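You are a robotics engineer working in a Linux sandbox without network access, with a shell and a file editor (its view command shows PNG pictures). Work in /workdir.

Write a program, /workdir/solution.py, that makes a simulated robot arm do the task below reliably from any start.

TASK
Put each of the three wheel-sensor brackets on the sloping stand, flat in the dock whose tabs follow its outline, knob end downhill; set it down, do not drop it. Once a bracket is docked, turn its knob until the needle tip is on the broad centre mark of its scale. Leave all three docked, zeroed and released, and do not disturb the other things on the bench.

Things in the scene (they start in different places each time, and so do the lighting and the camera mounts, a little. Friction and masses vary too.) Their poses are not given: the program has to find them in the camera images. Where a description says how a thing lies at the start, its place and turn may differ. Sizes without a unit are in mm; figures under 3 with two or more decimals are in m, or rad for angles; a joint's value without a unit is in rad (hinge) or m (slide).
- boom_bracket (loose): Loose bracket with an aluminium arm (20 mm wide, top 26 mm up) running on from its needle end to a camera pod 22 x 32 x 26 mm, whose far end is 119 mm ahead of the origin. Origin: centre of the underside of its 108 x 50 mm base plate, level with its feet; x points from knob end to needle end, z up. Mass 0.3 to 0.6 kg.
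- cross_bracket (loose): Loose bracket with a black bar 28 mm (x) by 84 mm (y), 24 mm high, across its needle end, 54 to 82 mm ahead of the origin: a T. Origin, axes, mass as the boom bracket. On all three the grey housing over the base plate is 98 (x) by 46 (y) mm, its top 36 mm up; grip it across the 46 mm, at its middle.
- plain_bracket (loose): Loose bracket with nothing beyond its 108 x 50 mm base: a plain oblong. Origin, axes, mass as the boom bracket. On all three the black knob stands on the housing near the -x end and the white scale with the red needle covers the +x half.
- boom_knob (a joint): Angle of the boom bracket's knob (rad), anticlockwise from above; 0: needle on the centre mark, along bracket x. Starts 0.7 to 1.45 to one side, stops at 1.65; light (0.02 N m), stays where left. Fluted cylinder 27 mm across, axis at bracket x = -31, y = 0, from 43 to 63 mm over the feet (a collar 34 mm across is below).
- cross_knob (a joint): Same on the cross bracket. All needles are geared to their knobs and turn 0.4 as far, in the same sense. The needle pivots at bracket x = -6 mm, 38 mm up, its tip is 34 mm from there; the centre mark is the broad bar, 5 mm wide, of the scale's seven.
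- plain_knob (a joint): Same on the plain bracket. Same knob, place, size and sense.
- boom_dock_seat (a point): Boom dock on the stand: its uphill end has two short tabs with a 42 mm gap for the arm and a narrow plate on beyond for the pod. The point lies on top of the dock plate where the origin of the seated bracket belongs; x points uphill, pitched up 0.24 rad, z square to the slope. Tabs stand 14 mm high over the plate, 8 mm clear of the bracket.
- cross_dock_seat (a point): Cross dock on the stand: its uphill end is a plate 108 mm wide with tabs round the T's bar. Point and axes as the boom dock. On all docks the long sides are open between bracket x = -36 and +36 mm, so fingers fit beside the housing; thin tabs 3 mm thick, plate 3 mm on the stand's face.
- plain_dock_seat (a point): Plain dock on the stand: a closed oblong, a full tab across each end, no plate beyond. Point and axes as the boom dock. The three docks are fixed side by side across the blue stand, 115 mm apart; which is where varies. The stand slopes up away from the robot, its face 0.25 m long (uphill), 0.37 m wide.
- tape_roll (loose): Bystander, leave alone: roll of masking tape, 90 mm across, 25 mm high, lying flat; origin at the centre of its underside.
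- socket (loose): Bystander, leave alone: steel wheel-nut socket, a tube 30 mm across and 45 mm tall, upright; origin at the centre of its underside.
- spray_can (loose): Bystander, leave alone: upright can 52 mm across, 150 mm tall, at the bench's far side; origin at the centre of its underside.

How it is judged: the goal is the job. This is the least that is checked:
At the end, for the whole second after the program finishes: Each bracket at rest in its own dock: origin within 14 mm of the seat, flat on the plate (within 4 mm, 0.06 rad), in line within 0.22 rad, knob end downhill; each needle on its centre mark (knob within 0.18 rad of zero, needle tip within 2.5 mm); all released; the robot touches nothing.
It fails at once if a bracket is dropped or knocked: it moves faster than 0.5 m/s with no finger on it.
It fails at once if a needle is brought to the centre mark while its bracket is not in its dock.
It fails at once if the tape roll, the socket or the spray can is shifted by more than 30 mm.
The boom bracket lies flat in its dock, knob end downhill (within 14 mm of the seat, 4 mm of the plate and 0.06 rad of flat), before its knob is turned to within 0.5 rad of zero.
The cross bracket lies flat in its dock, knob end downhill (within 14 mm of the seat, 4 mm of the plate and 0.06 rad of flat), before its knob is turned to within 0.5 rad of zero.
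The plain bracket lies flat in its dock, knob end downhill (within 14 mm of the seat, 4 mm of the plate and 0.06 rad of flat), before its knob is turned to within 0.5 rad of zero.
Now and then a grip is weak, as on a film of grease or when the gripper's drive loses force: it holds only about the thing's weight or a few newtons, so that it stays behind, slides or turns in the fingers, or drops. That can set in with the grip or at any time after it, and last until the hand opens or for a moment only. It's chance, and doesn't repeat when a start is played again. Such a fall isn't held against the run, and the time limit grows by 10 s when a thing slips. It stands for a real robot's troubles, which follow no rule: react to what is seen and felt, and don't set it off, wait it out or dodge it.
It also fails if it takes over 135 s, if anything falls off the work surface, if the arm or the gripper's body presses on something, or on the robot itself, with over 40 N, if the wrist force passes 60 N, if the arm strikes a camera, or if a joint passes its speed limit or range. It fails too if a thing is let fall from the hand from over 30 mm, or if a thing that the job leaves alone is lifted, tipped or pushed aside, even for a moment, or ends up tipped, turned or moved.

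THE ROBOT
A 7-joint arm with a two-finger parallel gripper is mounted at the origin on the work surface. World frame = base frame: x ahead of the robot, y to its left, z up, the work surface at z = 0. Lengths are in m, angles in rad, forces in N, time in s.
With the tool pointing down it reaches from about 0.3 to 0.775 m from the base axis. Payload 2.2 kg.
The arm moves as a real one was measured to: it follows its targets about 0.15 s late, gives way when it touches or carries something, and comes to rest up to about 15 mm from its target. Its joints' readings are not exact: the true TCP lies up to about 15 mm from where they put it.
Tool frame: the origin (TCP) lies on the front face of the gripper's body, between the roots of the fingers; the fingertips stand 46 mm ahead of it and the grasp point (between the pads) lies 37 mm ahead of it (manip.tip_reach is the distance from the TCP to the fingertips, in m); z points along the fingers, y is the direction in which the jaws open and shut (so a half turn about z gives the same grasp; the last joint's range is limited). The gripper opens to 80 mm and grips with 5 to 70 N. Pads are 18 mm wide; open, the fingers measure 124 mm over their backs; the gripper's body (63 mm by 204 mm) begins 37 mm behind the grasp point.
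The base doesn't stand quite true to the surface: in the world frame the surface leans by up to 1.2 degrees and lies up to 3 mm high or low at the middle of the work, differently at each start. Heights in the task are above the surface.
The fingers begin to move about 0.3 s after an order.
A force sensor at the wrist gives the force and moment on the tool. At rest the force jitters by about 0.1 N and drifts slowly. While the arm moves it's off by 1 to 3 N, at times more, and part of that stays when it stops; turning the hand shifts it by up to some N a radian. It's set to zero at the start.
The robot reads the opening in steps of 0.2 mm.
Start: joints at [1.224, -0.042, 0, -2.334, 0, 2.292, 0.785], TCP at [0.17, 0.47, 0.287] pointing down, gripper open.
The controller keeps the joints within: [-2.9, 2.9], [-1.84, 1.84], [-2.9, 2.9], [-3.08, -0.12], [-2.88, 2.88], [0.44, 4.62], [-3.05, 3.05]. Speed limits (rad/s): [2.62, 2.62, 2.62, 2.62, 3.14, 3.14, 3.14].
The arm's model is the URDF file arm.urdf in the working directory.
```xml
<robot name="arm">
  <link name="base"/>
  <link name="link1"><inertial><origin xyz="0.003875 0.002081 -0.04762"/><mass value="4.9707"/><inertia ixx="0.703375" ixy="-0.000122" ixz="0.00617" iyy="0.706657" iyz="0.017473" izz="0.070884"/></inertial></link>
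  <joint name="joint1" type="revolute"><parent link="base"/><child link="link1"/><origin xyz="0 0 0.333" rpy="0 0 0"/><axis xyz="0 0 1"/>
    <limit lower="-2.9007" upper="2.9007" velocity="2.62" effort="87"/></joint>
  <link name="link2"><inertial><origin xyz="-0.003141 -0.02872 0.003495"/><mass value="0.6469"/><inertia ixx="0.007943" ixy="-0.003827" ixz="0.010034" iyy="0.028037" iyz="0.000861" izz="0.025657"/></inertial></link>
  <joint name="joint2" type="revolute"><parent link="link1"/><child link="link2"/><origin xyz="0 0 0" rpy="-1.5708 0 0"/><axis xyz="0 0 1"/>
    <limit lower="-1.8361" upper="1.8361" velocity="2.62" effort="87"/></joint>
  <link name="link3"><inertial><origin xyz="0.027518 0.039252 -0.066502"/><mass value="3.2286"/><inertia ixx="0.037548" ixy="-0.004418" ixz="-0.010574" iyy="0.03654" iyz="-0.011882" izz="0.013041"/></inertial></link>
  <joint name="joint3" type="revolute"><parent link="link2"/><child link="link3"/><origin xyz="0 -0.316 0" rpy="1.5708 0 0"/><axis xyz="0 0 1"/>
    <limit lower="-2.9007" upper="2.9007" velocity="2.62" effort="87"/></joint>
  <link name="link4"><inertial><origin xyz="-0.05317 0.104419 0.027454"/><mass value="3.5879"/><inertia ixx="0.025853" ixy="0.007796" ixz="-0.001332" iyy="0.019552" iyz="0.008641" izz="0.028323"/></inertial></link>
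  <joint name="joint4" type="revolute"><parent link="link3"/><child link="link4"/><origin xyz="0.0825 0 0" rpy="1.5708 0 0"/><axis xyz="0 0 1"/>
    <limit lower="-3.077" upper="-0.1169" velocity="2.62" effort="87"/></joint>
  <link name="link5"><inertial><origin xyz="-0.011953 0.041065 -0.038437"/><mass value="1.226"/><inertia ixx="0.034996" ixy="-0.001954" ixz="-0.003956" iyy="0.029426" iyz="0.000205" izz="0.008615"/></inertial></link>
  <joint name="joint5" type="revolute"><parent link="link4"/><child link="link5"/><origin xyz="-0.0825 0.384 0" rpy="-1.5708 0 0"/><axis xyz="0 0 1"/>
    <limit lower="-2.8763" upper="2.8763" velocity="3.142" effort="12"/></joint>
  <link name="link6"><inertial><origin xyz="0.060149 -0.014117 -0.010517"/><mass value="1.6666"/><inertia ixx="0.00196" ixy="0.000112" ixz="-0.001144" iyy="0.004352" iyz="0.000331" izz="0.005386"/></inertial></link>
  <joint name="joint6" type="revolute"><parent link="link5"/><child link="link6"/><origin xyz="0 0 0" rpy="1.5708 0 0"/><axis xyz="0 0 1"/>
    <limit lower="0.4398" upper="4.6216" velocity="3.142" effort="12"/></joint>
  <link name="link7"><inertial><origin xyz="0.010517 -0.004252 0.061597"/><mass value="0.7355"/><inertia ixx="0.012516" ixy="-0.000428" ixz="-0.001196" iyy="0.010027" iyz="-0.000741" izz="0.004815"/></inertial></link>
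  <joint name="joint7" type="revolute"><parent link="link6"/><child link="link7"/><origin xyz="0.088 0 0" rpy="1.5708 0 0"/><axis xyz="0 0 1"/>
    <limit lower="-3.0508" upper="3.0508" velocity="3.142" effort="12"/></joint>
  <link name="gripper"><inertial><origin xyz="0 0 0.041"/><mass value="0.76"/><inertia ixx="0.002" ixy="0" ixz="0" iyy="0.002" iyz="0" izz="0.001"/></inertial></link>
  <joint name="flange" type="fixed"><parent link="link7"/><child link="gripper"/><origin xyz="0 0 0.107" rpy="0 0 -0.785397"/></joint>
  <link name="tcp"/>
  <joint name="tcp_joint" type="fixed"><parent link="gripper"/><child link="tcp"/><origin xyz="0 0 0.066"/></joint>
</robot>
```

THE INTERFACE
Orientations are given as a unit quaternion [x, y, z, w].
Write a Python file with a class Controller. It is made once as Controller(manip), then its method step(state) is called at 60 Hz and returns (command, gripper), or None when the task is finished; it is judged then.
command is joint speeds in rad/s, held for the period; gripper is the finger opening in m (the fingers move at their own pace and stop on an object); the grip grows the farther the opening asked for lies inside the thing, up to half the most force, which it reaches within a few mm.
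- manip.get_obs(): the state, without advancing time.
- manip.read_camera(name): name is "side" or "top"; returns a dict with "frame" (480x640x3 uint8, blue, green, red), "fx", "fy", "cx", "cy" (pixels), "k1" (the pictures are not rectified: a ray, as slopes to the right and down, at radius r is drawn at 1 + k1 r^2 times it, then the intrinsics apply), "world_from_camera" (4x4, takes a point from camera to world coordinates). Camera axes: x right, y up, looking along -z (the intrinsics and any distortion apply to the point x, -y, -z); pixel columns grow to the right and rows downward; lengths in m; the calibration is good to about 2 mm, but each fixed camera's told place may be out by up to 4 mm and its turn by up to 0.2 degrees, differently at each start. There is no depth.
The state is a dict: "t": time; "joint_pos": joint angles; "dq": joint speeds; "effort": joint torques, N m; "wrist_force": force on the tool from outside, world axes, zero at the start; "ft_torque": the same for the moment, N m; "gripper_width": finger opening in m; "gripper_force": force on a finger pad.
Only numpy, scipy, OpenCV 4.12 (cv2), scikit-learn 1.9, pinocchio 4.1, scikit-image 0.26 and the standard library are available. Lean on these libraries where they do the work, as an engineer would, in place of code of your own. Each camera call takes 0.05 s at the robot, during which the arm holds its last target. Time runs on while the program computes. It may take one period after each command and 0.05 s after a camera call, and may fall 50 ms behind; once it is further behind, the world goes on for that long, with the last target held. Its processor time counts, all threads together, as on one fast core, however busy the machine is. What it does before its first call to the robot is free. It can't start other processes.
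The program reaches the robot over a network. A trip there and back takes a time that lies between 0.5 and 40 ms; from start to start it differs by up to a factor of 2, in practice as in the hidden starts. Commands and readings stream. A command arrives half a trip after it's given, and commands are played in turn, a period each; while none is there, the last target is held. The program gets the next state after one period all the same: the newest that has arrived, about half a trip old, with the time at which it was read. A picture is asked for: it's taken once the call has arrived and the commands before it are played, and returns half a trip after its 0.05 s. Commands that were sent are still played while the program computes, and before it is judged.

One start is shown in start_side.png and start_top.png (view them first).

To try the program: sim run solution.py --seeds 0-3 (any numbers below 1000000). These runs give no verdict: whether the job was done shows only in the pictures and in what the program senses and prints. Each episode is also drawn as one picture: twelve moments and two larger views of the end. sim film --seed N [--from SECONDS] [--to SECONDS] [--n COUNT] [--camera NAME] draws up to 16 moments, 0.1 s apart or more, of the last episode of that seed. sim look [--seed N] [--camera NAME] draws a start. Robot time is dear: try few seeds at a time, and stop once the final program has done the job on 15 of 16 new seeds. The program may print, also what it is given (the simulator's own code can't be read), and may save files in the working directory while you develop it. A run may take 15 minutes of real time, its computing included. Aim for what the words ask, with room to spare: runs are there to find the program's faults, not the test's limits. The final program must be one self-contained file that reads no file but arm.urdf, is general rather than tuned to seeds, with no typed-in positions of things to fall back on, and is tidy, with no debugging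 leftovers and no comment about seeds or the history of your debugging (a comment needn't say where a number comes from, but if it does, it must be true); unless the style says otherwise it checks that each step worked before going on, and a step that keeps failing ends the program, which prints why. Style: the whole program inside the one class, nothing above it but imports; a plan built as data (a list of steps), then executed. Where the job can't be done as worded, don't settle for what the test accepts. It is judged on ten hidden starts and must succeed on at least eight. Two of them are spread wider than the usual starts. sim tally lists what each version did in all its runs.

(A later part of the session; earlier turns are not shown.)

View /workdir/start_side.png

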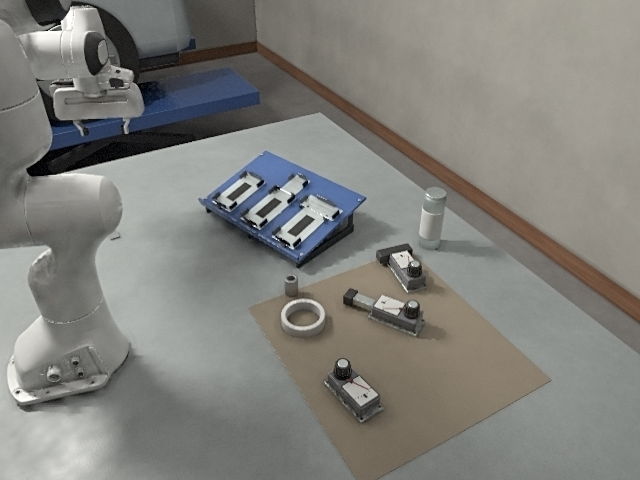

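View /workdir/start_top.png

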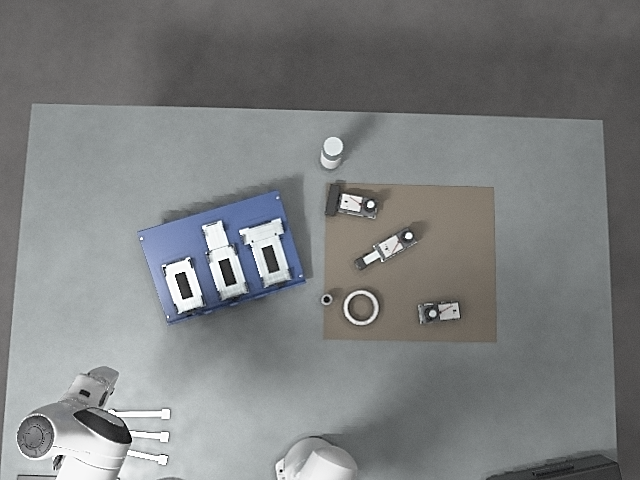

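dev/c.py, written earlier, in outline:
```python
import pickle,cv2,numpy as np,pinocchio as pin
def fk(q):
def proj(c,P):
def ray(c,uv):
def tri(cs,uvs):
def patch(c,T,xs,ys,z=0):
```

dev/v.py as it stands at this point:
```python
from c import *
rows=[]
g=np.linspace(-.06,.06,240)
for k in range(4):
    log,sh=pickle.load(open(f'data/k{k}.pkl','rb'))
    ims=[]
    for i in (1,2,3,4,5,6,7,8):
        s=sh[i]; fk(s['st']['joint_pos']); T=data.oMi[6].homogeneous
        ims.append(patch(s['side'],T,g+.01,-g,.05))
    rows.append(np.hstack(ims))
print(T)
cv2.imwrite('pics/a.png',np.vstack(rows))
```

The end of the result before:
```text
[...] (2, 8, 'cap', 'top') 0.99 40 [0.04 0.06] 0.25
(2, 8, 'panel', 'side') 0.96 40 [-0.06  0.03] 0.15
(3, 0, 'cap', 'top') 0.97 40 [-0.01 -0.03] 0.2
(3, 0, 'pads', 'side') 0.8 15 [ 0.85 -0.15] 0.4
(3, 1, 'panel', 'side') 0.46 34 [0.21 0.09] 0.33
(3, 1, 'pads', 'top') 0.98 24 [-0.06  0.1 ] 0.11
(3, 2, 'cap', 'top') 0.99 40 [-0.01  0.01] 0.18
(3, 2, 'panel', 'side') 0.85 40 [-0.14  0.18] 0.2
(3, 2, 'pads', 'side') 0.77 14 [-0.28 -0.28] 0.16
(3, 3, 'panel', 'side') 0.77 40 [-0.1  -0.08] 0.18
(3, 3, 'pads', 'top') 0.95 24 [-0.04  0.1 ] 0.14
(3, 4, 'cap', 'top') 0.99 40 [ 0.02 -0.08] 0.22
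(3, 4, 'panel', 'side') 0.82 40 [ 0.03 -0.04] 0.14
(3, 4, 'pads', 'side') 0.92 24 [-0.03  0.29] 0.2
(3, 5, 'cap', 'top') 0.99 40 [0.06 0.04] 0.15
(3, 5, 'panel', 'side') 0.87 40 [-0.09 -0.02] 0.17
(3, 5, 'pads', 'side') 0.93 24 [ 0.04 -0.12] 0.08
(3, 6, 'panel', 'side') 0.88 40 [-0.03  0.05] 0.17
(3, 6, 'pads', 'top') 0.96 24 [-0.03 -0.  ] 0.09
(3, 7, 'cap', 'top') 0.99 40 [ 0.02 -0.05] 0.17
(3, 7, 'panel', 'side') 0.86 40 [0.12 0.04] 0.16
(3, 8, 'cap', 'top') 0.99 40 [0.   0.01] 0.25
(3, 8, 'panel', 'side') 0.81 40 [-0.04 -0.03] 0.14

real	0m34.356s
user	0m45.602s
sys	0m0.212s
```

```bash
cd /workdir; cat > dev/avg.py <<'E'
from c import *
import time
def pose(x,y,z,yaw,pitch=0):
    T=np.eye(4); T[:3,:3]=pin.rpy.rpyToMatrix(0,-pitch,yaw); T[:3,3]=x,y,z; return T
r=.0025; xs=np.arange(.15,.9,r); ys=np.arange(-.7,.7,r)
g=np.arange(-24,25)*r; X,Y=np.meshgrid(g,g); ker=[]
for a in np.arange(36)*np.pi/18:
    u=X*np.cos(a)+Y*np.sin(a); v=-X*np.sin(a)+Y*np.cos(a)
    w=(u>0)&(u<.04)&(abs(v)<.016); d=(abs(u)<.05)&(abs(v)<.024)&~((u>-.005)&(u<.045)&(abs(v)<.02))
    ker.append((w/w.sum()-d/d.sum()).astype(np.float32))
acc=[];accs=[];dock=[]
gx=np.arange(-.07,.13,.0002); gy=np.arange(.05,-.05,-.0002)
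for k in range(24):
    d=pickle.load(open(f'data/s{k}.pkl','rb')); c=d['top'][0]
    im=patch(c,np.eye(4),xs,ys,.037); L=np.log(im.astype(np.float32).mean(2)+10)
    t0=time.time(); S=np.array([cv2.filter2D(L,-1,q) for q in ker]); t0=time.time()-t0
    B=S.max(0); B[:,:50]=0; B[300:]=0; out=[]
    for j in range(4):
        i=np.unravel_index(B.argmax(),B.shape); a=S[:,i[0],i[1]].argmax()*np.pi/18; out.append(B[i].round(2)); cv2.circle(B,(int(i[1]),int(i[0])),20,0,-1)
        if j<3 and k<4:
            acc.append(patch(c,pose(xs[i[1]],ys[i[0]],0,a),gx[::2],gy[::2],.037))
    print(k,out,t0)
cv2.imwrite('pics/a.png',np.vstack([np.hstack(acc[i*3:i*3+3]) for i in range(4)]))
E
python dev/avg.py
```

View /workdir/pics/a.png

```text
0 [np.float32(0.89), np.float32(0.8), np.float32(0.76), np.float32(0.62)] 0.46504783630371094
1 [np.float32(0.98), np.float32(0.81), np.float32(0.78), np.float32(0.68)] 0.4557178020477295
2 [np.float32(0.96), np.float32(0.79), np.float32(0.79), np.float32(0.66)] 0.4272937774658203
3 [np.float32(1.04), np.float32(0.82), np.float32(0.74), np.float32(0.56)] 0.38897705078125
4 [np.float32(0.87), np.float32(0.77), np.float32(0.77), np.float32(0.61)] 0.3078744411468506
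5 [np.float32(0.92), np.float32(0.76), np.float32(0.75), np.float32(0.6)] 0.30135464668273926
6 [np.float32(0.81), np.float32(0.66), np.float32(0.52), np.float32(0.5)] 0.30227136611938477
7 [np.float32(0.87), np.float32(0.77), np.float32(0.73), np.float32(0.55)] 0.307037353515625
8 [np.float32(0.87), np.float32(0.74), np.float32(0.71), np.float32(0.56)] 0.3172123432159424
9 [np.float32(0.94), np.float32(0.73), np.float32(0.7), np.float32(0.61)] 0.31159496307373047
10 [np.float32(0.84), np.float32(0.74), np.float32(0.69), np.float32(0.68)] 0.31612539291381836
11 [np.float32(0.85), np.float32(0.77), np.float32(0.75), np.float32(0.6)] 0.32691407203674316
12 [np.float32(0.9), np.float32(0.84), np.float32(0.81), np.float32(0.59)] 0.36838459968566895
13 [np.float32(0.79), np.float32(0.72), np.float32(0.71), np.float32(0.51)] 0.3239872455596924
14 [np.float32(0.91), np.float32(0.79), np.float32(0.79), np.float32(0.67)] 0.31501030921936035
15 [np.float32(0.98), np.float32(0.82), np.float32(0.81), np.float32(0.51)] 0.3238217830657959
16 [np.float32(0.86), np.float32(0.74), np.float32(0.71), np.float32(0.55)] 0.3258810043334961
17 [np.float32(0.77), np.float32(0.68), np.float32(0.66), np.float32(0.57)] 0.40654969215393066
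18 [np.float32(0.91), np.float32(0.77), np.float32(0.75), np.float32(0.48)] 0.4089789390563965
19 [np.float32(0.9), np.float32(0.79), np.float32(0.73), np.float32(0.6)] 0.3980894088745117
20 [np.float32(0.87), np.float32(0.65), np.float32(0.62), np.float32(0.59)] 0.395719051361084
21 [np.float32(0.82), np.float32(0.77), np.float32(0.69), np.float32(0.53)] 0.3899507522583008
22 [np.float32(0.92), np.float32(0.79), np.float32(0.76), np.float32(0.54)] 0.4009361267089844
23 [np.float32(0.92), np.float32(0.76), np.float32(0.74), np.float32(0.73)] 0.39168548583984375
```

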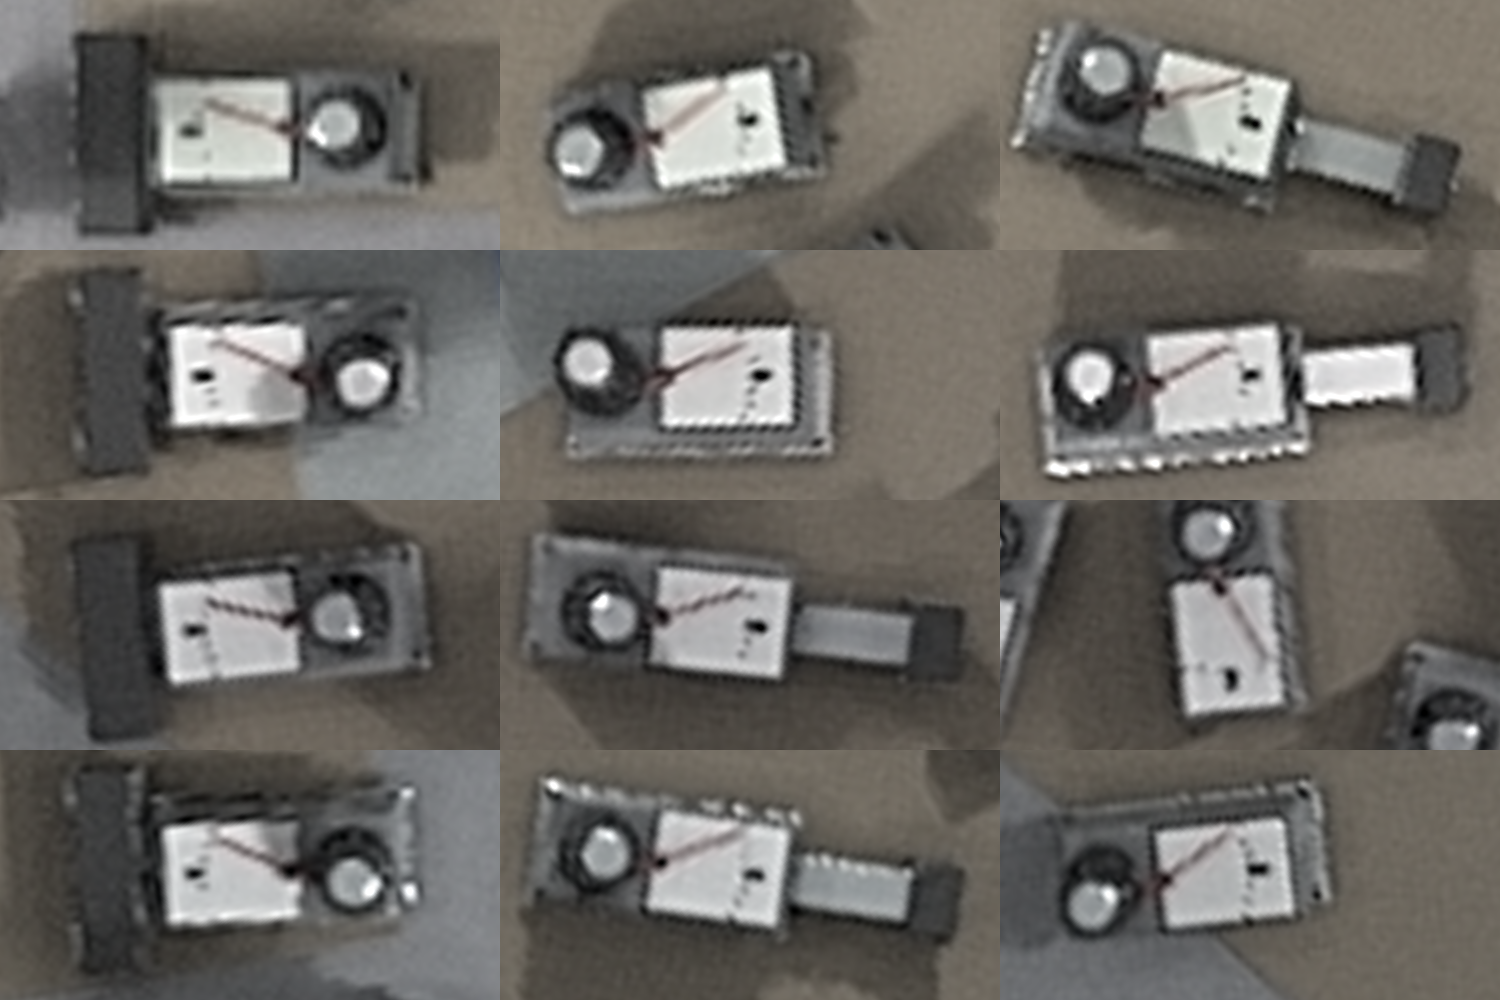

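```bash
cd /workdir; cat > dev/vis.py <<'E'
import cv2
import numpy as np
import pinocchio as pin
from scipy.optimize import least_squares, linear_sum_assignment
class V:
    SLOPE=.24
    def __init__(self, g=None):
        self.camera_error={'top':np.zeros(6),'side':np.zeros(6)}
        self.build(g if g is not None else [-.007,.046,.020,.037,.0095,.064,.035,.014])
    def build(self,g):
        self.face=np.concatenate([self.rectangle(g[0],g[1],g[2],g[3],True,.005),self.circle(-.031,g[5],g[4],True,16)])
        self.pads=np.concatenate([self.rectangle(-g[6],g[6],g[7],0,False,.007)+[0,y,0] for y in (-.115,0,.115)])
    @staticmethod
    def loop(points,bright_inside):
        along=np.roll(points,-1,0)-np.roll(points,1,0); out=points-points.mean(0)
        return np.stack([points,points+.01*along,points+(-.01 if bright_inside else .01)*out],1)
    def circle(self,x,z,r,bright_inside,n):
        t=np.arange(n)*2*np.pi/n
        return self.loop(np.c_[x+r*np.cos(t),r*np.sin(t),np.full(n,z)],bright_inside)
    @staticmethod
    def line(a,b,bright,spacing):
        a,b=np.array(a),np.array(b); L=np.linalg.norm(b-a); u=(b-a)/L
        p=a+np.linspace(.003,L-.003,max(2,round(L/spacing)))[:,None]*u
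        return np.stack([p,p+1e-4*u,p+1e-4*np.array(bright)],1)
    def rectangle(self,x0,x1,h,z,bright_inside,spacing):
        c=[(x0,-h,z),(x1,-h,z),(x1,h,z),(x0,h,z)]; s=1 if bright_inside else -1
        return np.concatenate([self.line(c[i],c[(i+1)%4],s*np.array(n),spacing) for i,n in enumerate([(0,1,0),(-1,0,0),(0,-1,0),(1,0,0)])])
    @staticmethod
    def pose(p,yaw=0.,pitch=0.,roll=0.):
        return pin.SE3(pin.rpy.rpyToMatrix(roll,-pitch,yaw),np.array(p,float)).homogeneous
    @staticmethod
    def nudge(T,e):
        return pin.SE3(pin.exp3(e[3:])@T[:3,:3],T[:3,3]+e[:3]).homogeneous
    def prep(self,name,shots):
        pic=dict(shots[0],name=name); pic['frame']=np.mean([s['frame'] for s in shots],0,dtype=np.float32)
        pic['grey']=cv2.GaussianBlur(np.sqrt(cv2.cvtColor(pic['frame'],cv2.COLOR_BGR2GRAY)+4),(0,0),.5)
        return pic
    def project(self,pic,T,points,error=None):
        cam=self.nudge(pic['world_from_camera'],self.camera_error[pic['name']] if error is None else error)
        M=np.linalg.solve(cam,T); p=points@M[:3,:3].T+M[:3,3]
        s=p[...,:2]/p[...,2:]*[-1,1]
        return s*(1+pic['k1']*(s*s).sum(-1,keepdims=True))*[pic['fx'],pic['fy']]+[pic['cx'],pic['cy']]
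    def back(self,pic,uv,z):
        cam=self.nudge(pic['world_from_camera'],self.camera_error[pic['name']])
        d=(np.array(uv,float)-[pic['cx'],pic['cy']])/[pic['fx'],pic['fy']]; s=d
        for _ in range(4): s=d/(1+pic['k1']*(s*s).sum(-1,keepdims=True))
        ray=np.stack([s[...,0],-s[...,1],-np.ones_like(s[...,0])],-1)@cam[:3,:3].T
        return cam[:3,3]+ray*(z-cam[2,3])/ray[...,2:]
    @staticmethod
    def sample(image,uv):
        m=uv.astype(np.float32).reshape(-1,uv.shape[-2],2)
        return cv2.remap(image,m,None,cv2.INTER_LINEAR,borderMode=cv2.BORDER_REPLICATE).reshape(uv.shape[:-1]+image.shape[2:])
    def outline(self,pic,T,model):
        uv=self.project(pic,T,model); at=uv[:,0]; n=(uv[:,1]-at)[:,::-1]*[-1,1]
        n*=(np.sign((n*(uv[:,2]-at)).sum(1))/np.linalg.norm(n,axis=1))[:,None]
        return at,n
    def match(self,pic,T,model,reach,step=1.):
        at,n=self.outline(pic,T,model)
        r=np.arange(-reach,reach+.1,step); shifts=np.stack(np.meshgrid(r,r),-1).reshape(-1,1,2).astype(np.float32)
        rise=self.sample(pic['grey'],shifts+(at+n).astype(np.float32))-self.sample(pic['grey'],shifts+(at-n).astype(np.float32))
        score=np.tanh(rise/2).mean(1)
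        return score.max(),shifts[score.argmax(),0]
    def edges(self,pic,T,model,shift=0.):
        at,n=self.outline(pic,T,model); k=np.linspace(-1.6,1.6,33)[:,None]; p=at+shift+k[...,None]*n
        rise=self.sample(pic['grey'],p+.7*n)-self.sample(pic['grey'],p-.7*n)
        w=np.clip(rise-.6*rise.max(0),0,None); off=(w*k).sum(0)/(w.sum(0)+1e-9)
        ok=(rise.max(0)>.6)&(abs(k[rise.argmax(0),0])<1.55)
        return model[ok,0],n[ok],(((at+shift)*n).sum(1)+off)[ok]
    def fit(self,pics,T0,model,spread,reach):
        e=np.zeros(6); spread=np.array(spread)
        for rnd in range(4):
            T=self.nudge(T0,e); seen=[]
            for pic in pics[:1] if rnd==0 else pics:
                score,shift=self.match(pic,T,model,reach if rnd<2 else 0)
                if score>.35: seen.append((pic,*self.edges(pic,T,model,shift)))
            def res(e):
                T=self.nudge(T0,e)
                return np.concatenate([(self.project(pic,T,P)*n).sum(1)-d for pic,P,n,d in seen]+[e/spread*.5])
            e=least_squares(res,e,x_scale=spread,loss='soft_l1',f_scale=.4 if rnd>1 else 2,max_nfev=6).x
        T=self.nudge(T0,e); self.seen=seen; self.r=res(e)
        return T,[self.match(pic,T,model,0)[0] for pic in pics]
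    def red(self,pic):
        b,g,r=cv2.split(pic['frame']); red=np.minimum(r-g,r-2*g+b)
        return cv2.GaussianBlur(red,(0,0),1.5)-cv2.blur(red,(15,15))
    def brackets(self,pics):
        top=pics[0]; red=self.red(top)
        v,u=np.nonzero((red==cv2.dilate(red,np.ones((21,21))))&(red>3))
        out=[]
        for i in np.argsort(-red[v,u])[:6]:
            p=self.back(top,[u[i],v[i]],.037); best=(-1,)
            for yaw in np.arange(48)*np.pi/24:
                T=self.pose(p,yaw)@self.pose([-.005,0,-.037]); s,sh=self.match(top,T,self.face,8)
                if s>best[0]: best=(s,sh,T)
            s,sh,T=best
            T[:3,3]=self.back(top,self.project(top,T,np.zeros(3))+sh,0)
            if s>.5:
                T,sc=self.fit(pics,T,self.face,[.02,.02,.01,.02,.02,.2],5)
            else: sc=[s,0]
            out.append((T,sc,red[v[i],u[i]],self.seen))
        return out
    def stand(self,pics):
        top=pics[0]; b,g,r=cv2.split(top['frame']); blue=((b-r)>.22*b+4).astype(np.uint8)
        blue=cv2.morphologyEx(blue,cv2.MORPH_OPEN,np.ones((2,2))); best=None
        for c in cv2.findContours(cv2.morphologyEx(blue,cv2.MORPH_CLOSE,np.ones((7,7))),cv2.RETR_EXTERNAL,cv2.CHAIN_APPROX_SIMPLE)[0]:
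            if cv2.contourArea(c)<1000: continue
            xy=self.back(top,c[:,0],.06)[:,:2]; ctr,size,ang=cv2.minAreaRect(xy.astype(np.float32))
            miss=np.abs(np.sort(size)-[.25,.37]).sum(); yaw=np.radians(ang)+(np.pi/2 if size[0]>size[1] else 0)
            if best is None or miss<best[0]: best=(miss,ctr,(yaw+np.pi/2)%np.pi-np.pi/2)
        miss,ctr,yaw=best
        C=self.pose([*ctr,.06],yaw,self.SLOPE)
        s,sh,T=max(((*self.match(top,T,self.pads,14),T) for T in (C@self.pose([-.04,0,0],a) for a in (-.04,0,.04))),key=lambda m:m[0])
        T[:3,3]=self.back(top,self.project(top,T,np.zeros(3))+sh,T[2,3])
        T,sc=self.fit(pics,T,self.pads,[.02,.02,.02,.02,.02,.1],9)
        return T,sc,miss,C
E
cat > dev/t1.py <<'E'
from c import *
from vis import V
import time
cv2.setNumThreads(1)
v=V(); gx=np.arange(-.07,.13,.0002); gy=np.arange(.05,-.05,-.0002); acc=[[],[]]; st=[[],[]]; allb=[]
for k in range(24):
    d=pickle.load(open(f'data/s{k}.pkl','rb')); pics=[v.prep(n,d[n]) for n in ('top','side')]
    t0=time.time(); B=v.brackets(pics); t1=time.time(); S,sc,miss,C=v.stand(pics); t2=time.time()
    print(k,round(t1-t0,2),round(t2-t1,2),S[:3,3].round(3),pin.rpy.matrixToRpy(S[:3,:3]).round(3),np.round(sc,2),round(miss,3),'|',[(np.round(b[1],2).tolist(),round(float(b[2]))) for b in B])
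    for j in (0,1):
        st[j].append(patch(pics[j],S,np.arange(-.11,.19,.0004),np.arange(.2,-.2,-.0004),0))
        for b in B:
            if b[1][0]>.7: acc[j].append(patch(pics[j],b[0],gx,gy,.037))
print(len(acc[0]))
cv2.imwrite('pics/a.png',np.vstack([np.mean(a,0) for a in acc]))
cv2.imwrite('pics/b.png',np.hstack([np.mean(a,0) for a in st]))
E
python dev/t1.py
```

View /workdir/pics/a.png

View /workdir/pics/b.png

```text
0 0.28 0.04 [0.492 0.217 0.042] [ 0.025 -0.215  0.327] [1.   0.56] 0.01 | [([0.3400000035762787, 0.9399999976158142], 9), ([0.9200000166893005, 0.38999998569488525], 7), ([-0.1899999976158142, 0.8999999761581421], 7), ([0.41, 0.0], 5), ([0.43, 0.0], 5), ([0.28, 0.0], 5)]
1 0.27 0.04 [0.41  0.259 0.061] [ 0.015 -0.238  0.   ] [0.99 0.81] 0.011 | [([0.31, 0.0], 7), ([0.9399999976158142, 0.4399999976158142], 7), ([0.42, 0.0], 7), ([0.9100000262260437, 0.8399999737739563], 7), ([0.37, 0.0], 7), ([0.38, 0.0], 7)]
2 0.29 0.04 [0.512 0.146 0.063] [ 0.008 -0.245  0.027] [0.98 0.85] 0.009 | [([0.8799999952316284, 0.8799999952316284], 5), ([0.9100000262260437, 0.699999988079071], 4), ([0.25, 0.0], 4), ([0.9100000262260437, 0.8999999761581421], 4), ([0.15, 0.0], 4), ([0.25, 0.0], 4)]
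3 0.26 0.04 [0.573 0.303 0.064] [ 0.019 -0.235  0.094] [0.99 0.95] 0.022 | [([0.949999988079071, 0.44999998807907104], 7), ([0.9399999976158142, 0.6899999976158142], 6), ([0.34, 0.0], 6), ([0.36, 0.0], 6), ([0.34, 0.0], 5), ([0.37, 0.0], 5)]
4 0.28 0.04 [0.423 0.317 0.051] [-0.006 -0.231  0.206] [0.98 0.98] 0.017 | [([0.9100000262260437, 0.800000011920929], 8), ([0.8999999761581421, 0.4300000071525574], 8), ([0.35, 0.0], 6), ([0.32, 0.0], 6), ([0.39, 0.0], 6), ([0.31, 0.0], 5)]
5 0.24 0.04 [0.421 0.318 0.062] [-0.006 -0.223  0.028] [0.99 0.94] 0.011 | [([0.33, 0.0], 8), ([0.36, 0.0], 7), ([0.32, 0.0], 7), ([0.37, 0.0], 7), ([0.35, 0.0], 6), ([0.26, 0.0], 6)]
6 0.29 0.04 [0.588 0.266 0.064] [ 0.    -0.219  0.131] [0.99 0.93] 0.007 | [([0.9599999785423279, -0.18000000715255737], 5), ([0.949999988079071, -0.17000000178813934], 5), ([0.32, 0.0], 4), ([0.9100000262260437, -0.18000000715255737], 4), ([0.37, 0.0], 4), ([0.37, 0.0], 3)]
7 0.32 0.05 [0.459 0.18  0.064] [ 0.008 -0.238  0.078] [0.99 0.87] 0.011 | [([0.9599999785423279, -0.10000000149011612], 7), ([0.9399999976158142, 0.7699999809265137], 6), ([0.36, 0.0], 6), ([0.31, 0.0], 6), ([0.3, 0.0], 5), ([0.8899999856948853, 0.7300000190734863], 5)]
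8 0.33 0.04 [0.401 0.206 0.053] [ 0.003 -0.203  0.276] [0.99 0.85] 0.009 | [([0.9300000071525574, 0.8999999761581421], 8), ([0.9300000071525574, 0.7900000214576721], 7), ([0.9399999976158142, 0.8799999952316284], 7), ([0.18, 0.0], 6), ([0.15, 0.0], 6), ([0.22, 0.0], 6)]
9 0.22 0.04 [0.554 0.253 0.062] [-0.008 -0.233  0.271] [0.98 0.53] 0.013 | [([0.29, 0.0], 7), ([0.26, 0.0], 7), ([0.34, 0.0], 6), ([0.3, 0.0], 6), ([0.34, 0.0], 6), ([0.31, 0.0], 5)]
10 0.22 0.03 [0.515 0.289 0.07 ] [ 0.004 -0.241  0.047] [0.98 0.71] 0.011 | [([0.9700000286102295, 0.029999999329447746], 5), ([0.949999988079071, 0.8999999761581421], 5), ([0.29, 0.0], 4), ([0.3, 0.0], 4), ([0.33, 0.0], 4), ([0.33, 0.0], 4)]
11 0.18 0.03 [0.428 0.15  0.057] [-0.007 -0.242  0.016] [0.94 0.9 ] 0.003 | [([0.26, 0.0], 6), ([0.32, 0.0], 5), ([0.32, 0.0], 5), ([0.31, 0.0], 5), ([0.3, 0.0], 5), ([0.16, 0.0], 5)]
12 0.2 0.03 [0.47  0.317 0.058] [-0.009 -0.263  0.056] [0.99 0.56] 0.006 | [([0.6200000047683716, 0.7099999785423279], 6), ([0.8500000238418579, 0.9100000262260437], 6), ([0.33, 0.0], 5), ([0.949999988079071, 0.029999999329447746], 5), ([0.36, 0.0], 5), ([0.31, 0.0], 5)]
13 0.22 0.03 [0.465 0.273 0.06 ] [ 0.007 -0.222  0.087] [0.94 0.9 ] 0.012 | [([0.6100000143051147, 0.9399999976158142], 5), ([0.8999999761581421, 0.6100000143051147], 5), ([0.9200000166893005, 0.6200000047683716], 5), ([0.28, 0.0], 4), ([0.31, 0.0], 3), ([0.31, 0.0], 3)]
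14 0.22 0.03 [0.447 0.346 0.048] [-0.007 -0.239  0.307] [1.   0.92] 0.014 | [([0.9100000262260437, 0.5699999928474426], 7), ([0.9399999976158142, 0.8700000047683716], 6), ([0.949999988079071, 0.8999999761581421], 6), ([0.32, 0.0], 5), ([0.34, 0.0], 4), ([0.37, 0.0], 4)]
15 0.18 0.03 [0.572 0.278 0.061] [-0.01  -0.235  0.124] [1.   0.95] 0.017 | [([0.35, 0.0], 6), ([0.34, 0.0], 6), ([0.9399999976158142, 0.6499999761581421], 6), ([0.37, 0.0], 6), ([0.9800000190734863, 0.1899999976158142], 5), ([0.34, 0.0], 5)]
16 0.21 0.03 [0.449 0.239 0.053] [ 0.016 -0.24   0.013] [0.99 0.91] 0.006 | [([0.9399999976158142, 0.9300000071525574], 6), ([0.9599999785423279, 0.8899999856948853], 6), ([0.9599999785423279, 0.12999999523162842], 5), ([0.32, 0.0], 5), ([0.33, 0.0], 5), ([0.41, 0.0], 5)]
17 0.21 0.03 [0.562 0.289 0.059] [ 0.02  -0.239  0.121] [0.99 0.82] 0.01 | [([0.4699999988079071, 0.9100000262260437], 7), ([0.9100000262260437, 0.5799999833106995], 7), ([0.6399999856948853, 0.7900000214576721], 6), ([0.38, 0.0], 6), ([0.3, 0.0], 4), ([0.34, 0.0], 4)]
18 0.19 0.03 [0.453 0.224 0.063] [ 0.002 -0.254  0.028] [0.98 0.95] 0.009 | [([0.949999988079071, 0.800000011920929], 6), ([0.29, 0.0], 4), ([0.9399999976158142, 0.8700000047683716], 4), ([0.34, 0.0], 4), ([0.4, 0.0], 4), ([0.36, 0.0], 4)]
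19 0.19 0.03 [0.495 0.194 0.058] [ 0.01  -0.236  0.022] [0.99 0.98] 0.007 | [([0.9700000286102295, 0.9399999976158142], 5), ([0.9599999785423279, 0.9100000262260437], 4), ([0.949999988079071, 0.8199999928474426], 4), ([0.4, 0.0], 4), ([0.38, 0.0], 4), ([0.34, 0.0], 4)]
20 0.17 0.03 [0.442 0.257 0.053] [-0.019 -0.223  0.188] [0.99 0.97] 0.011 | [([0.949999988079071, 0.8500000238418579], 6), ([0.34, 0.0], 5), ([0.31, 0.0], 5), ([0.36, 0.0], 5), ([0.32, 0.0], 4), ([0.35, 0.0], 4)]
21 0.21 0.03 [0.49  0.293 0.049] [-0.002 -0.207  0.035] [0.96 0.9 ] 0.008 | [([0.9100000262260437, 0.9300000071525574], 6), ([0.27, 0.0], 5), ([0.8899999856948853, 0.800000011920929], 5), ([0.9100000262260437, 0.8199999928474426], 5), ([0.31, 0.0], 5), ([0.32, 0.0], 5)]
22 0.21 0.03 [0.574 0.336 0.056] [-0.003 -0.224  0.227] [1.  0.9] 0.017 | [([0.949999988079071, 0.7599999904632568], 7), ([0.9599999785423279, 0.8999999761581421], 6), ([0.9599999785423279, 0.8500000238418579], 6), ([0.37, 0.0], 5), ([0.44, 0.0], 5), ([0.38, 0.0], 5)]
23 0.22 0.03 [0.626 0.207 0.06 ] [-0.015 -0.249  0.044] [1.   0.64] 0.014 | [([0.42, 0.0], 6), ([0.34, 0.0], 6), ([0.4, 0.0], 6), ([0.8899999856948853, 0.7900000214576721], 5), ([0.33, 0.0], 5), ([0.38, 0.0], 5)]
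47
[ WARN:0@14.283] global loadsave.cpp:1063 imwrite_ Unsupported depth image for selected encoder is fallbacked to CV_8U.
```

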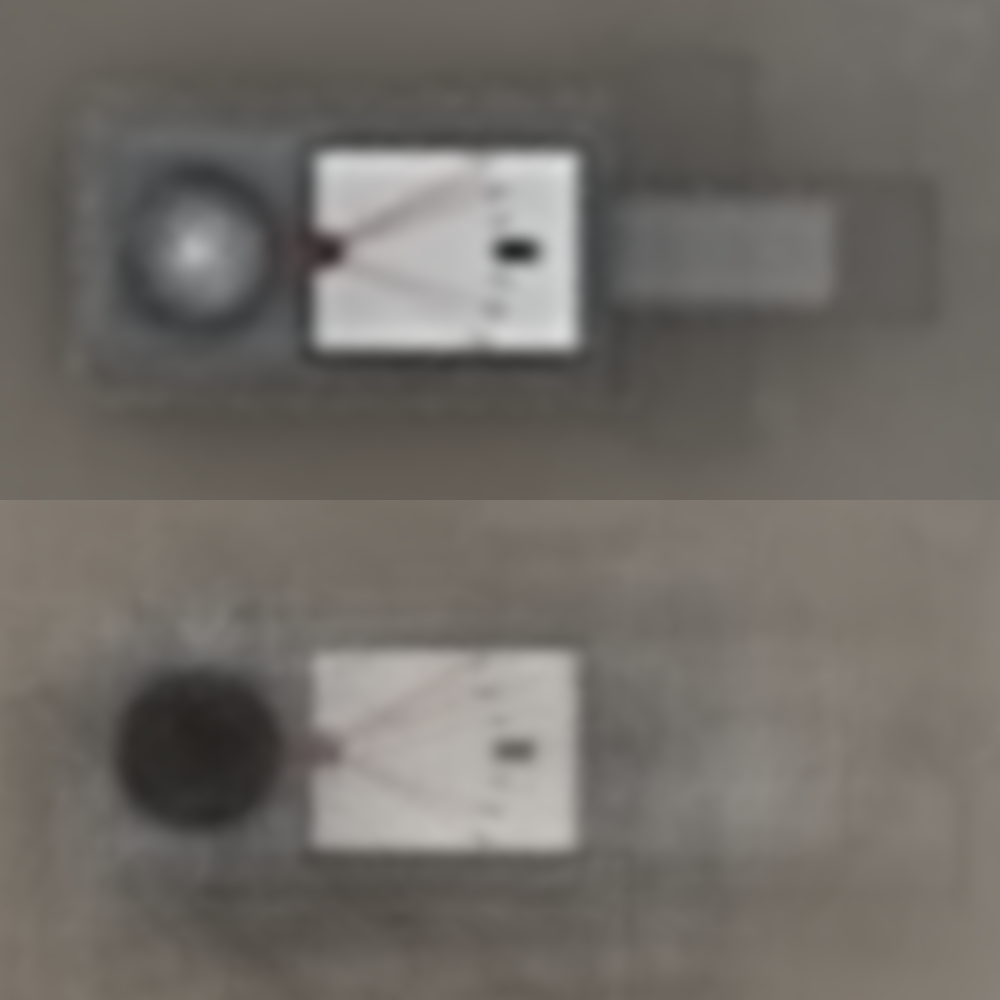

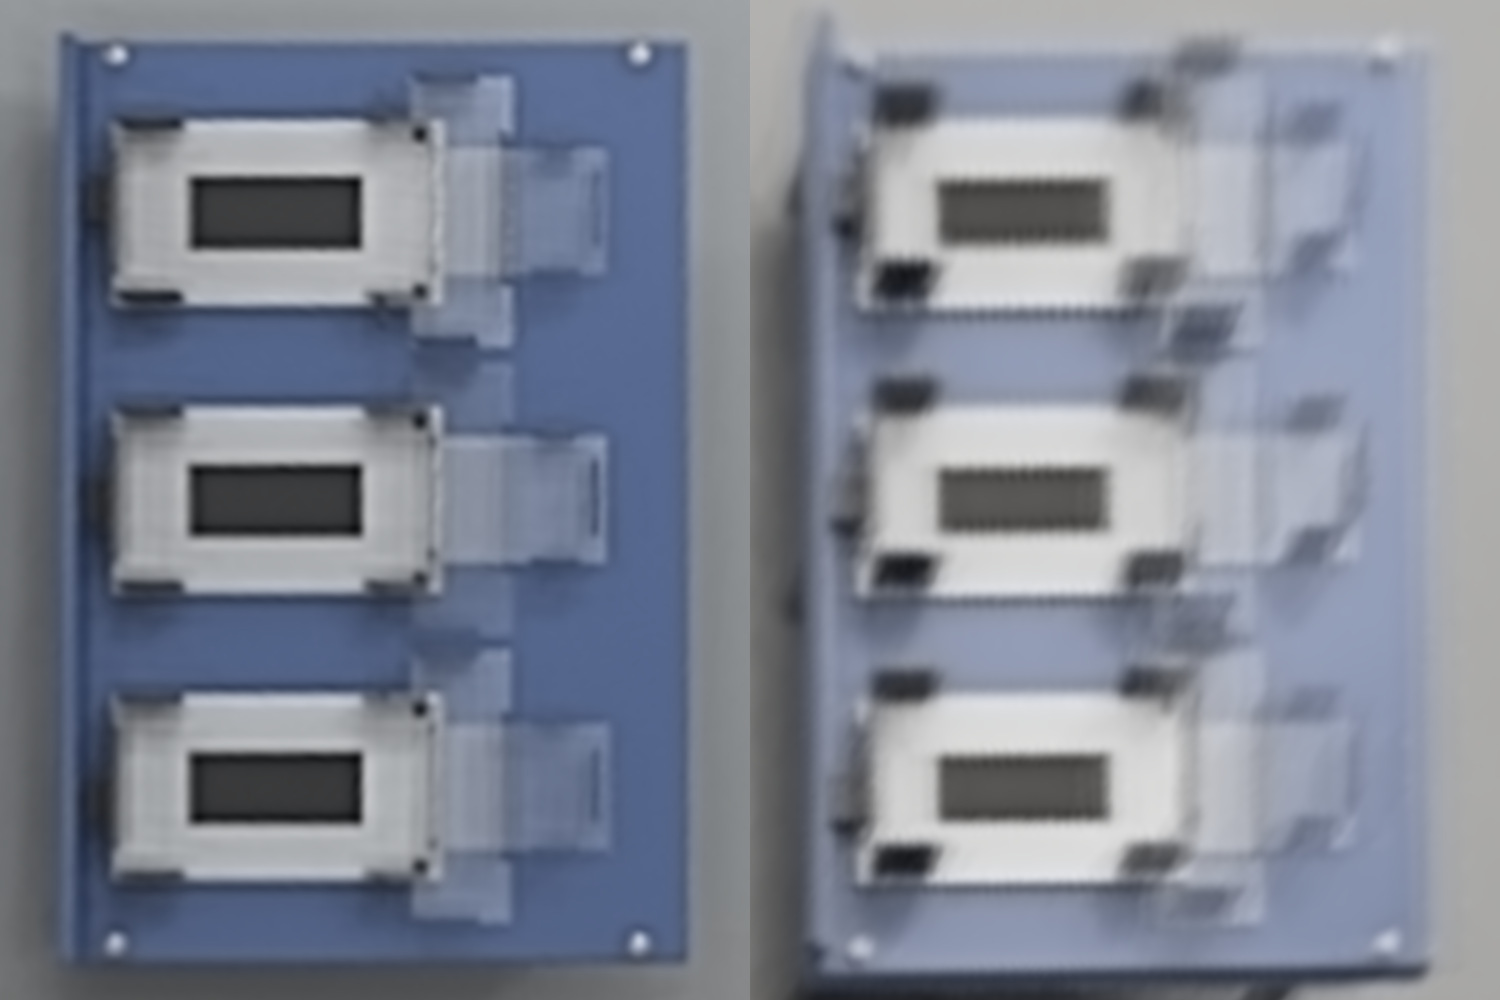

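```bash
cd /workdir; cat > solution.py <<'E'
import itertools

import cv2
import numpy as np
import pinocchio as pin
from scipy.ndimage import gaussian_filter1d, maximum_filter1d
from scipy.optimize import least_squares


class Controller:
    """Docks three wheel-sensor brackets on the sloping stand and zeroes their needles.

    The arm first shows its wrist and finger pads to both cameras, which gives the errors of
    the joint readings and of the camera mounts. Things are then located by fitting models of
    their edges to both pictures. Every step of the plan is checked and tried again if it fails.

    Poses are 4x4 matrices. A "hand pose" has the TCP as its origin and z pointing back up the
    hand, so that it is parallel to the frame of the bracket it holds.
    """

    class StepFailed(Exception):
        """A step did not have its effect; it may be tried again."""

    DT = 1 / 60
    TRIES = 4
    KINDS = ("boom", "cross", "plain")

    SLOPE = 0.24
    DOCK_OFFSETS = (-0.115, 0.0, 0.115)
    KNOB_X = -0.031
    NEEDLE_PIVOT = (-0.006, 0.0, 0.038)
    NEEDLE_GEAR = 0.4
    KNOB_TOLERANCE = 0.08
    HOUSING_WIDTH = 0.046
    KNOB_WIDTH = 0.027
    HOUSING_GRIP_Z = 0.067      # TCP over the feet: the gripper's body just clears the knob
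    KNOB_GRIP_Z = 0.094         # TCP over the feet: the fingertips just clear the collar
    OPEN_FOR_HOUSING = 0.068
    OPEN_FOR_KNOB = 0.050
    CARRY_FLOOR = 0.060         # a carried bracket's feet stay above the tape roll and the socket
    TRAVEL_Z = 0.22             # TCP height at which the empty hand clears everything

    # Boxes (x from, x to, half width, top) that make up each bracket.
    BODY = ((-0.054, 0.054, 0.025, 0.039), (-0.048, -0.014, 0.017, 0.063))
    EXTRA = {"boom": ((0.054, 0.119, 0.016, 0.026),), "cross": ((0.054, 0.082, 0.042, 0.024),), "plain": ()}
    # Bystanders: radius, height.
    BYSTANDERS = {"spray can": (0.026, 0.150), "tape roll": (0.045, 0.025), "socket": (0.015, 0.045)}

    # Arm postures for the hand-eye calibration, and the markers that each camera sees in them.
    WRIST_VIEWS = (("top", "cap"), ("side", "panel"))
    CALIBRATION = (
        ((0.59, 0.15, 0, -2.28, 0, 2.43, 0.14), WRIST_VIEWS + (("side", "pads"),)),
        ((0.0, 0.14, 0, -2.53, 0, 3.92, 0.785), (("top", "pads"), ("side", "panel"))),
        ((-0.35, 0.35, 0, -1.98, 0, 2.33, -0.43), WRIST_VIEWS + (("side", "pads"),)),
        ((-0.70, 0.10, 0, -2.36, 0, 2.46, -0.86), WRIST_VIEWS + (("side", "pads"),)),
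    )

    def __init__(self, manip):
        cv2.setNumThreads(1)
        self.manip = manip
        self.model = pin.buildModelFromUrdf("arm.urdf")
        self.data = self.model.createData()
        self.tcp = self.model.getFrameId("tcp")
        self.build_edge_models()

        self.joint_error = np.zeros(7)
        self.camera_error = {"top": np.zeros(6), "side": np.zeros(6)}
        self.stand = None
        self.seats = {}
        self.brackets = {}
        self.knobs = {}
        self.bystanders = {}

        self.state = None
        self.opening = 0.0
        self.force = np.zeros(3)
        self.program = self.run()

    def step(self, state):
        self.state = state
        self.force += 0.3 * (np.asarray(state["wrist_force"]) - self.force)
        speeds = next(self.program, None)
        return None if speeds is None else (speeds, self.opening)

    # ------------------------------------------------------------------ the plan

    def run(self):
        self.lookout = np.array(self.state["joint_pos"])
        self.reference, self.target = self.lookout.copy(), self.lookout.copy()
        self.expected = np.array([self.lookout, self.lookout])
        self.trim = np.zeros(7)
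        self.push = np.zeros(7)
        if (yield from self.execute([(self.survey,)])) and (yield from self.execute(self.make_plan())):
            print("Done: all three brackets are docked and zeroed.")

    def make_plan(self):
        """Brackets nearest the stand go first, which clears the way for the others."""
        order = sorted(self.KINDS, key=lambda k: np.linalg.norm(self.brackets[k][:2, 3] - self.stand[:2, 3]))
        return ([(self.dock, kind) for kind in order]
                + [(self.zero, kind) for kind in order]
                + [(self.confirm,)])

    def execute(self, plan):
        for action, *args in plan:
            name = " ".join([action.__name__, *args])
            for attempt in range(1, self.TRIES + 1):
                try:
                    yield from action(*args)
                    break
                except self.StepFailed as reason:
                    print(f"{self.state['t']:.1f} s: {name}, try {attempt}: {reason}")
                    if attempt == self.TRIES:
                        print(f"Stopping: '{name}' keeps failing: {reason}")
                        yield from self.retreat()
                        return False
        return True

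    # ------------------------------------------------------------------ the steps

    def survey(self):
        """Calibrate arm and cameras, then locate the stand, the brackets and the bystanders."""
        yield from self.retreat()
        scene = self.pictures(2)
        self.opening = 0.0
        views = []
        for posture, markers in self.CALIBRATION:
            yield from self.move_joints(np.array(posture))
            yield from self.come_to_rest()
            pictures = {picture["name"]: picture for picture in self.pictures(1)}
            views += [(pictures[camera], marker, np.array(self.state["joint_pos"])) for camera, marker in markers]
        self.calibrate(views)
        self.find_stand(scene)
        self.find_brackets(scene)
        self.find_bystanders(scene)

    def dock(self, kind):
        """Carry a bracket to its dock and see that it lies there."""
        if kind not in self.brackets:
            yield from self.look()
        if self.is_docked(kind):
            return
        grip, route = self.choose_grip(kind)
        try:
            yield from self.pick(kind, grip)
            yield from self.carry(route)
            yield from self.set_down(kind, grip)
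        finally_placeholder
E
echo
```

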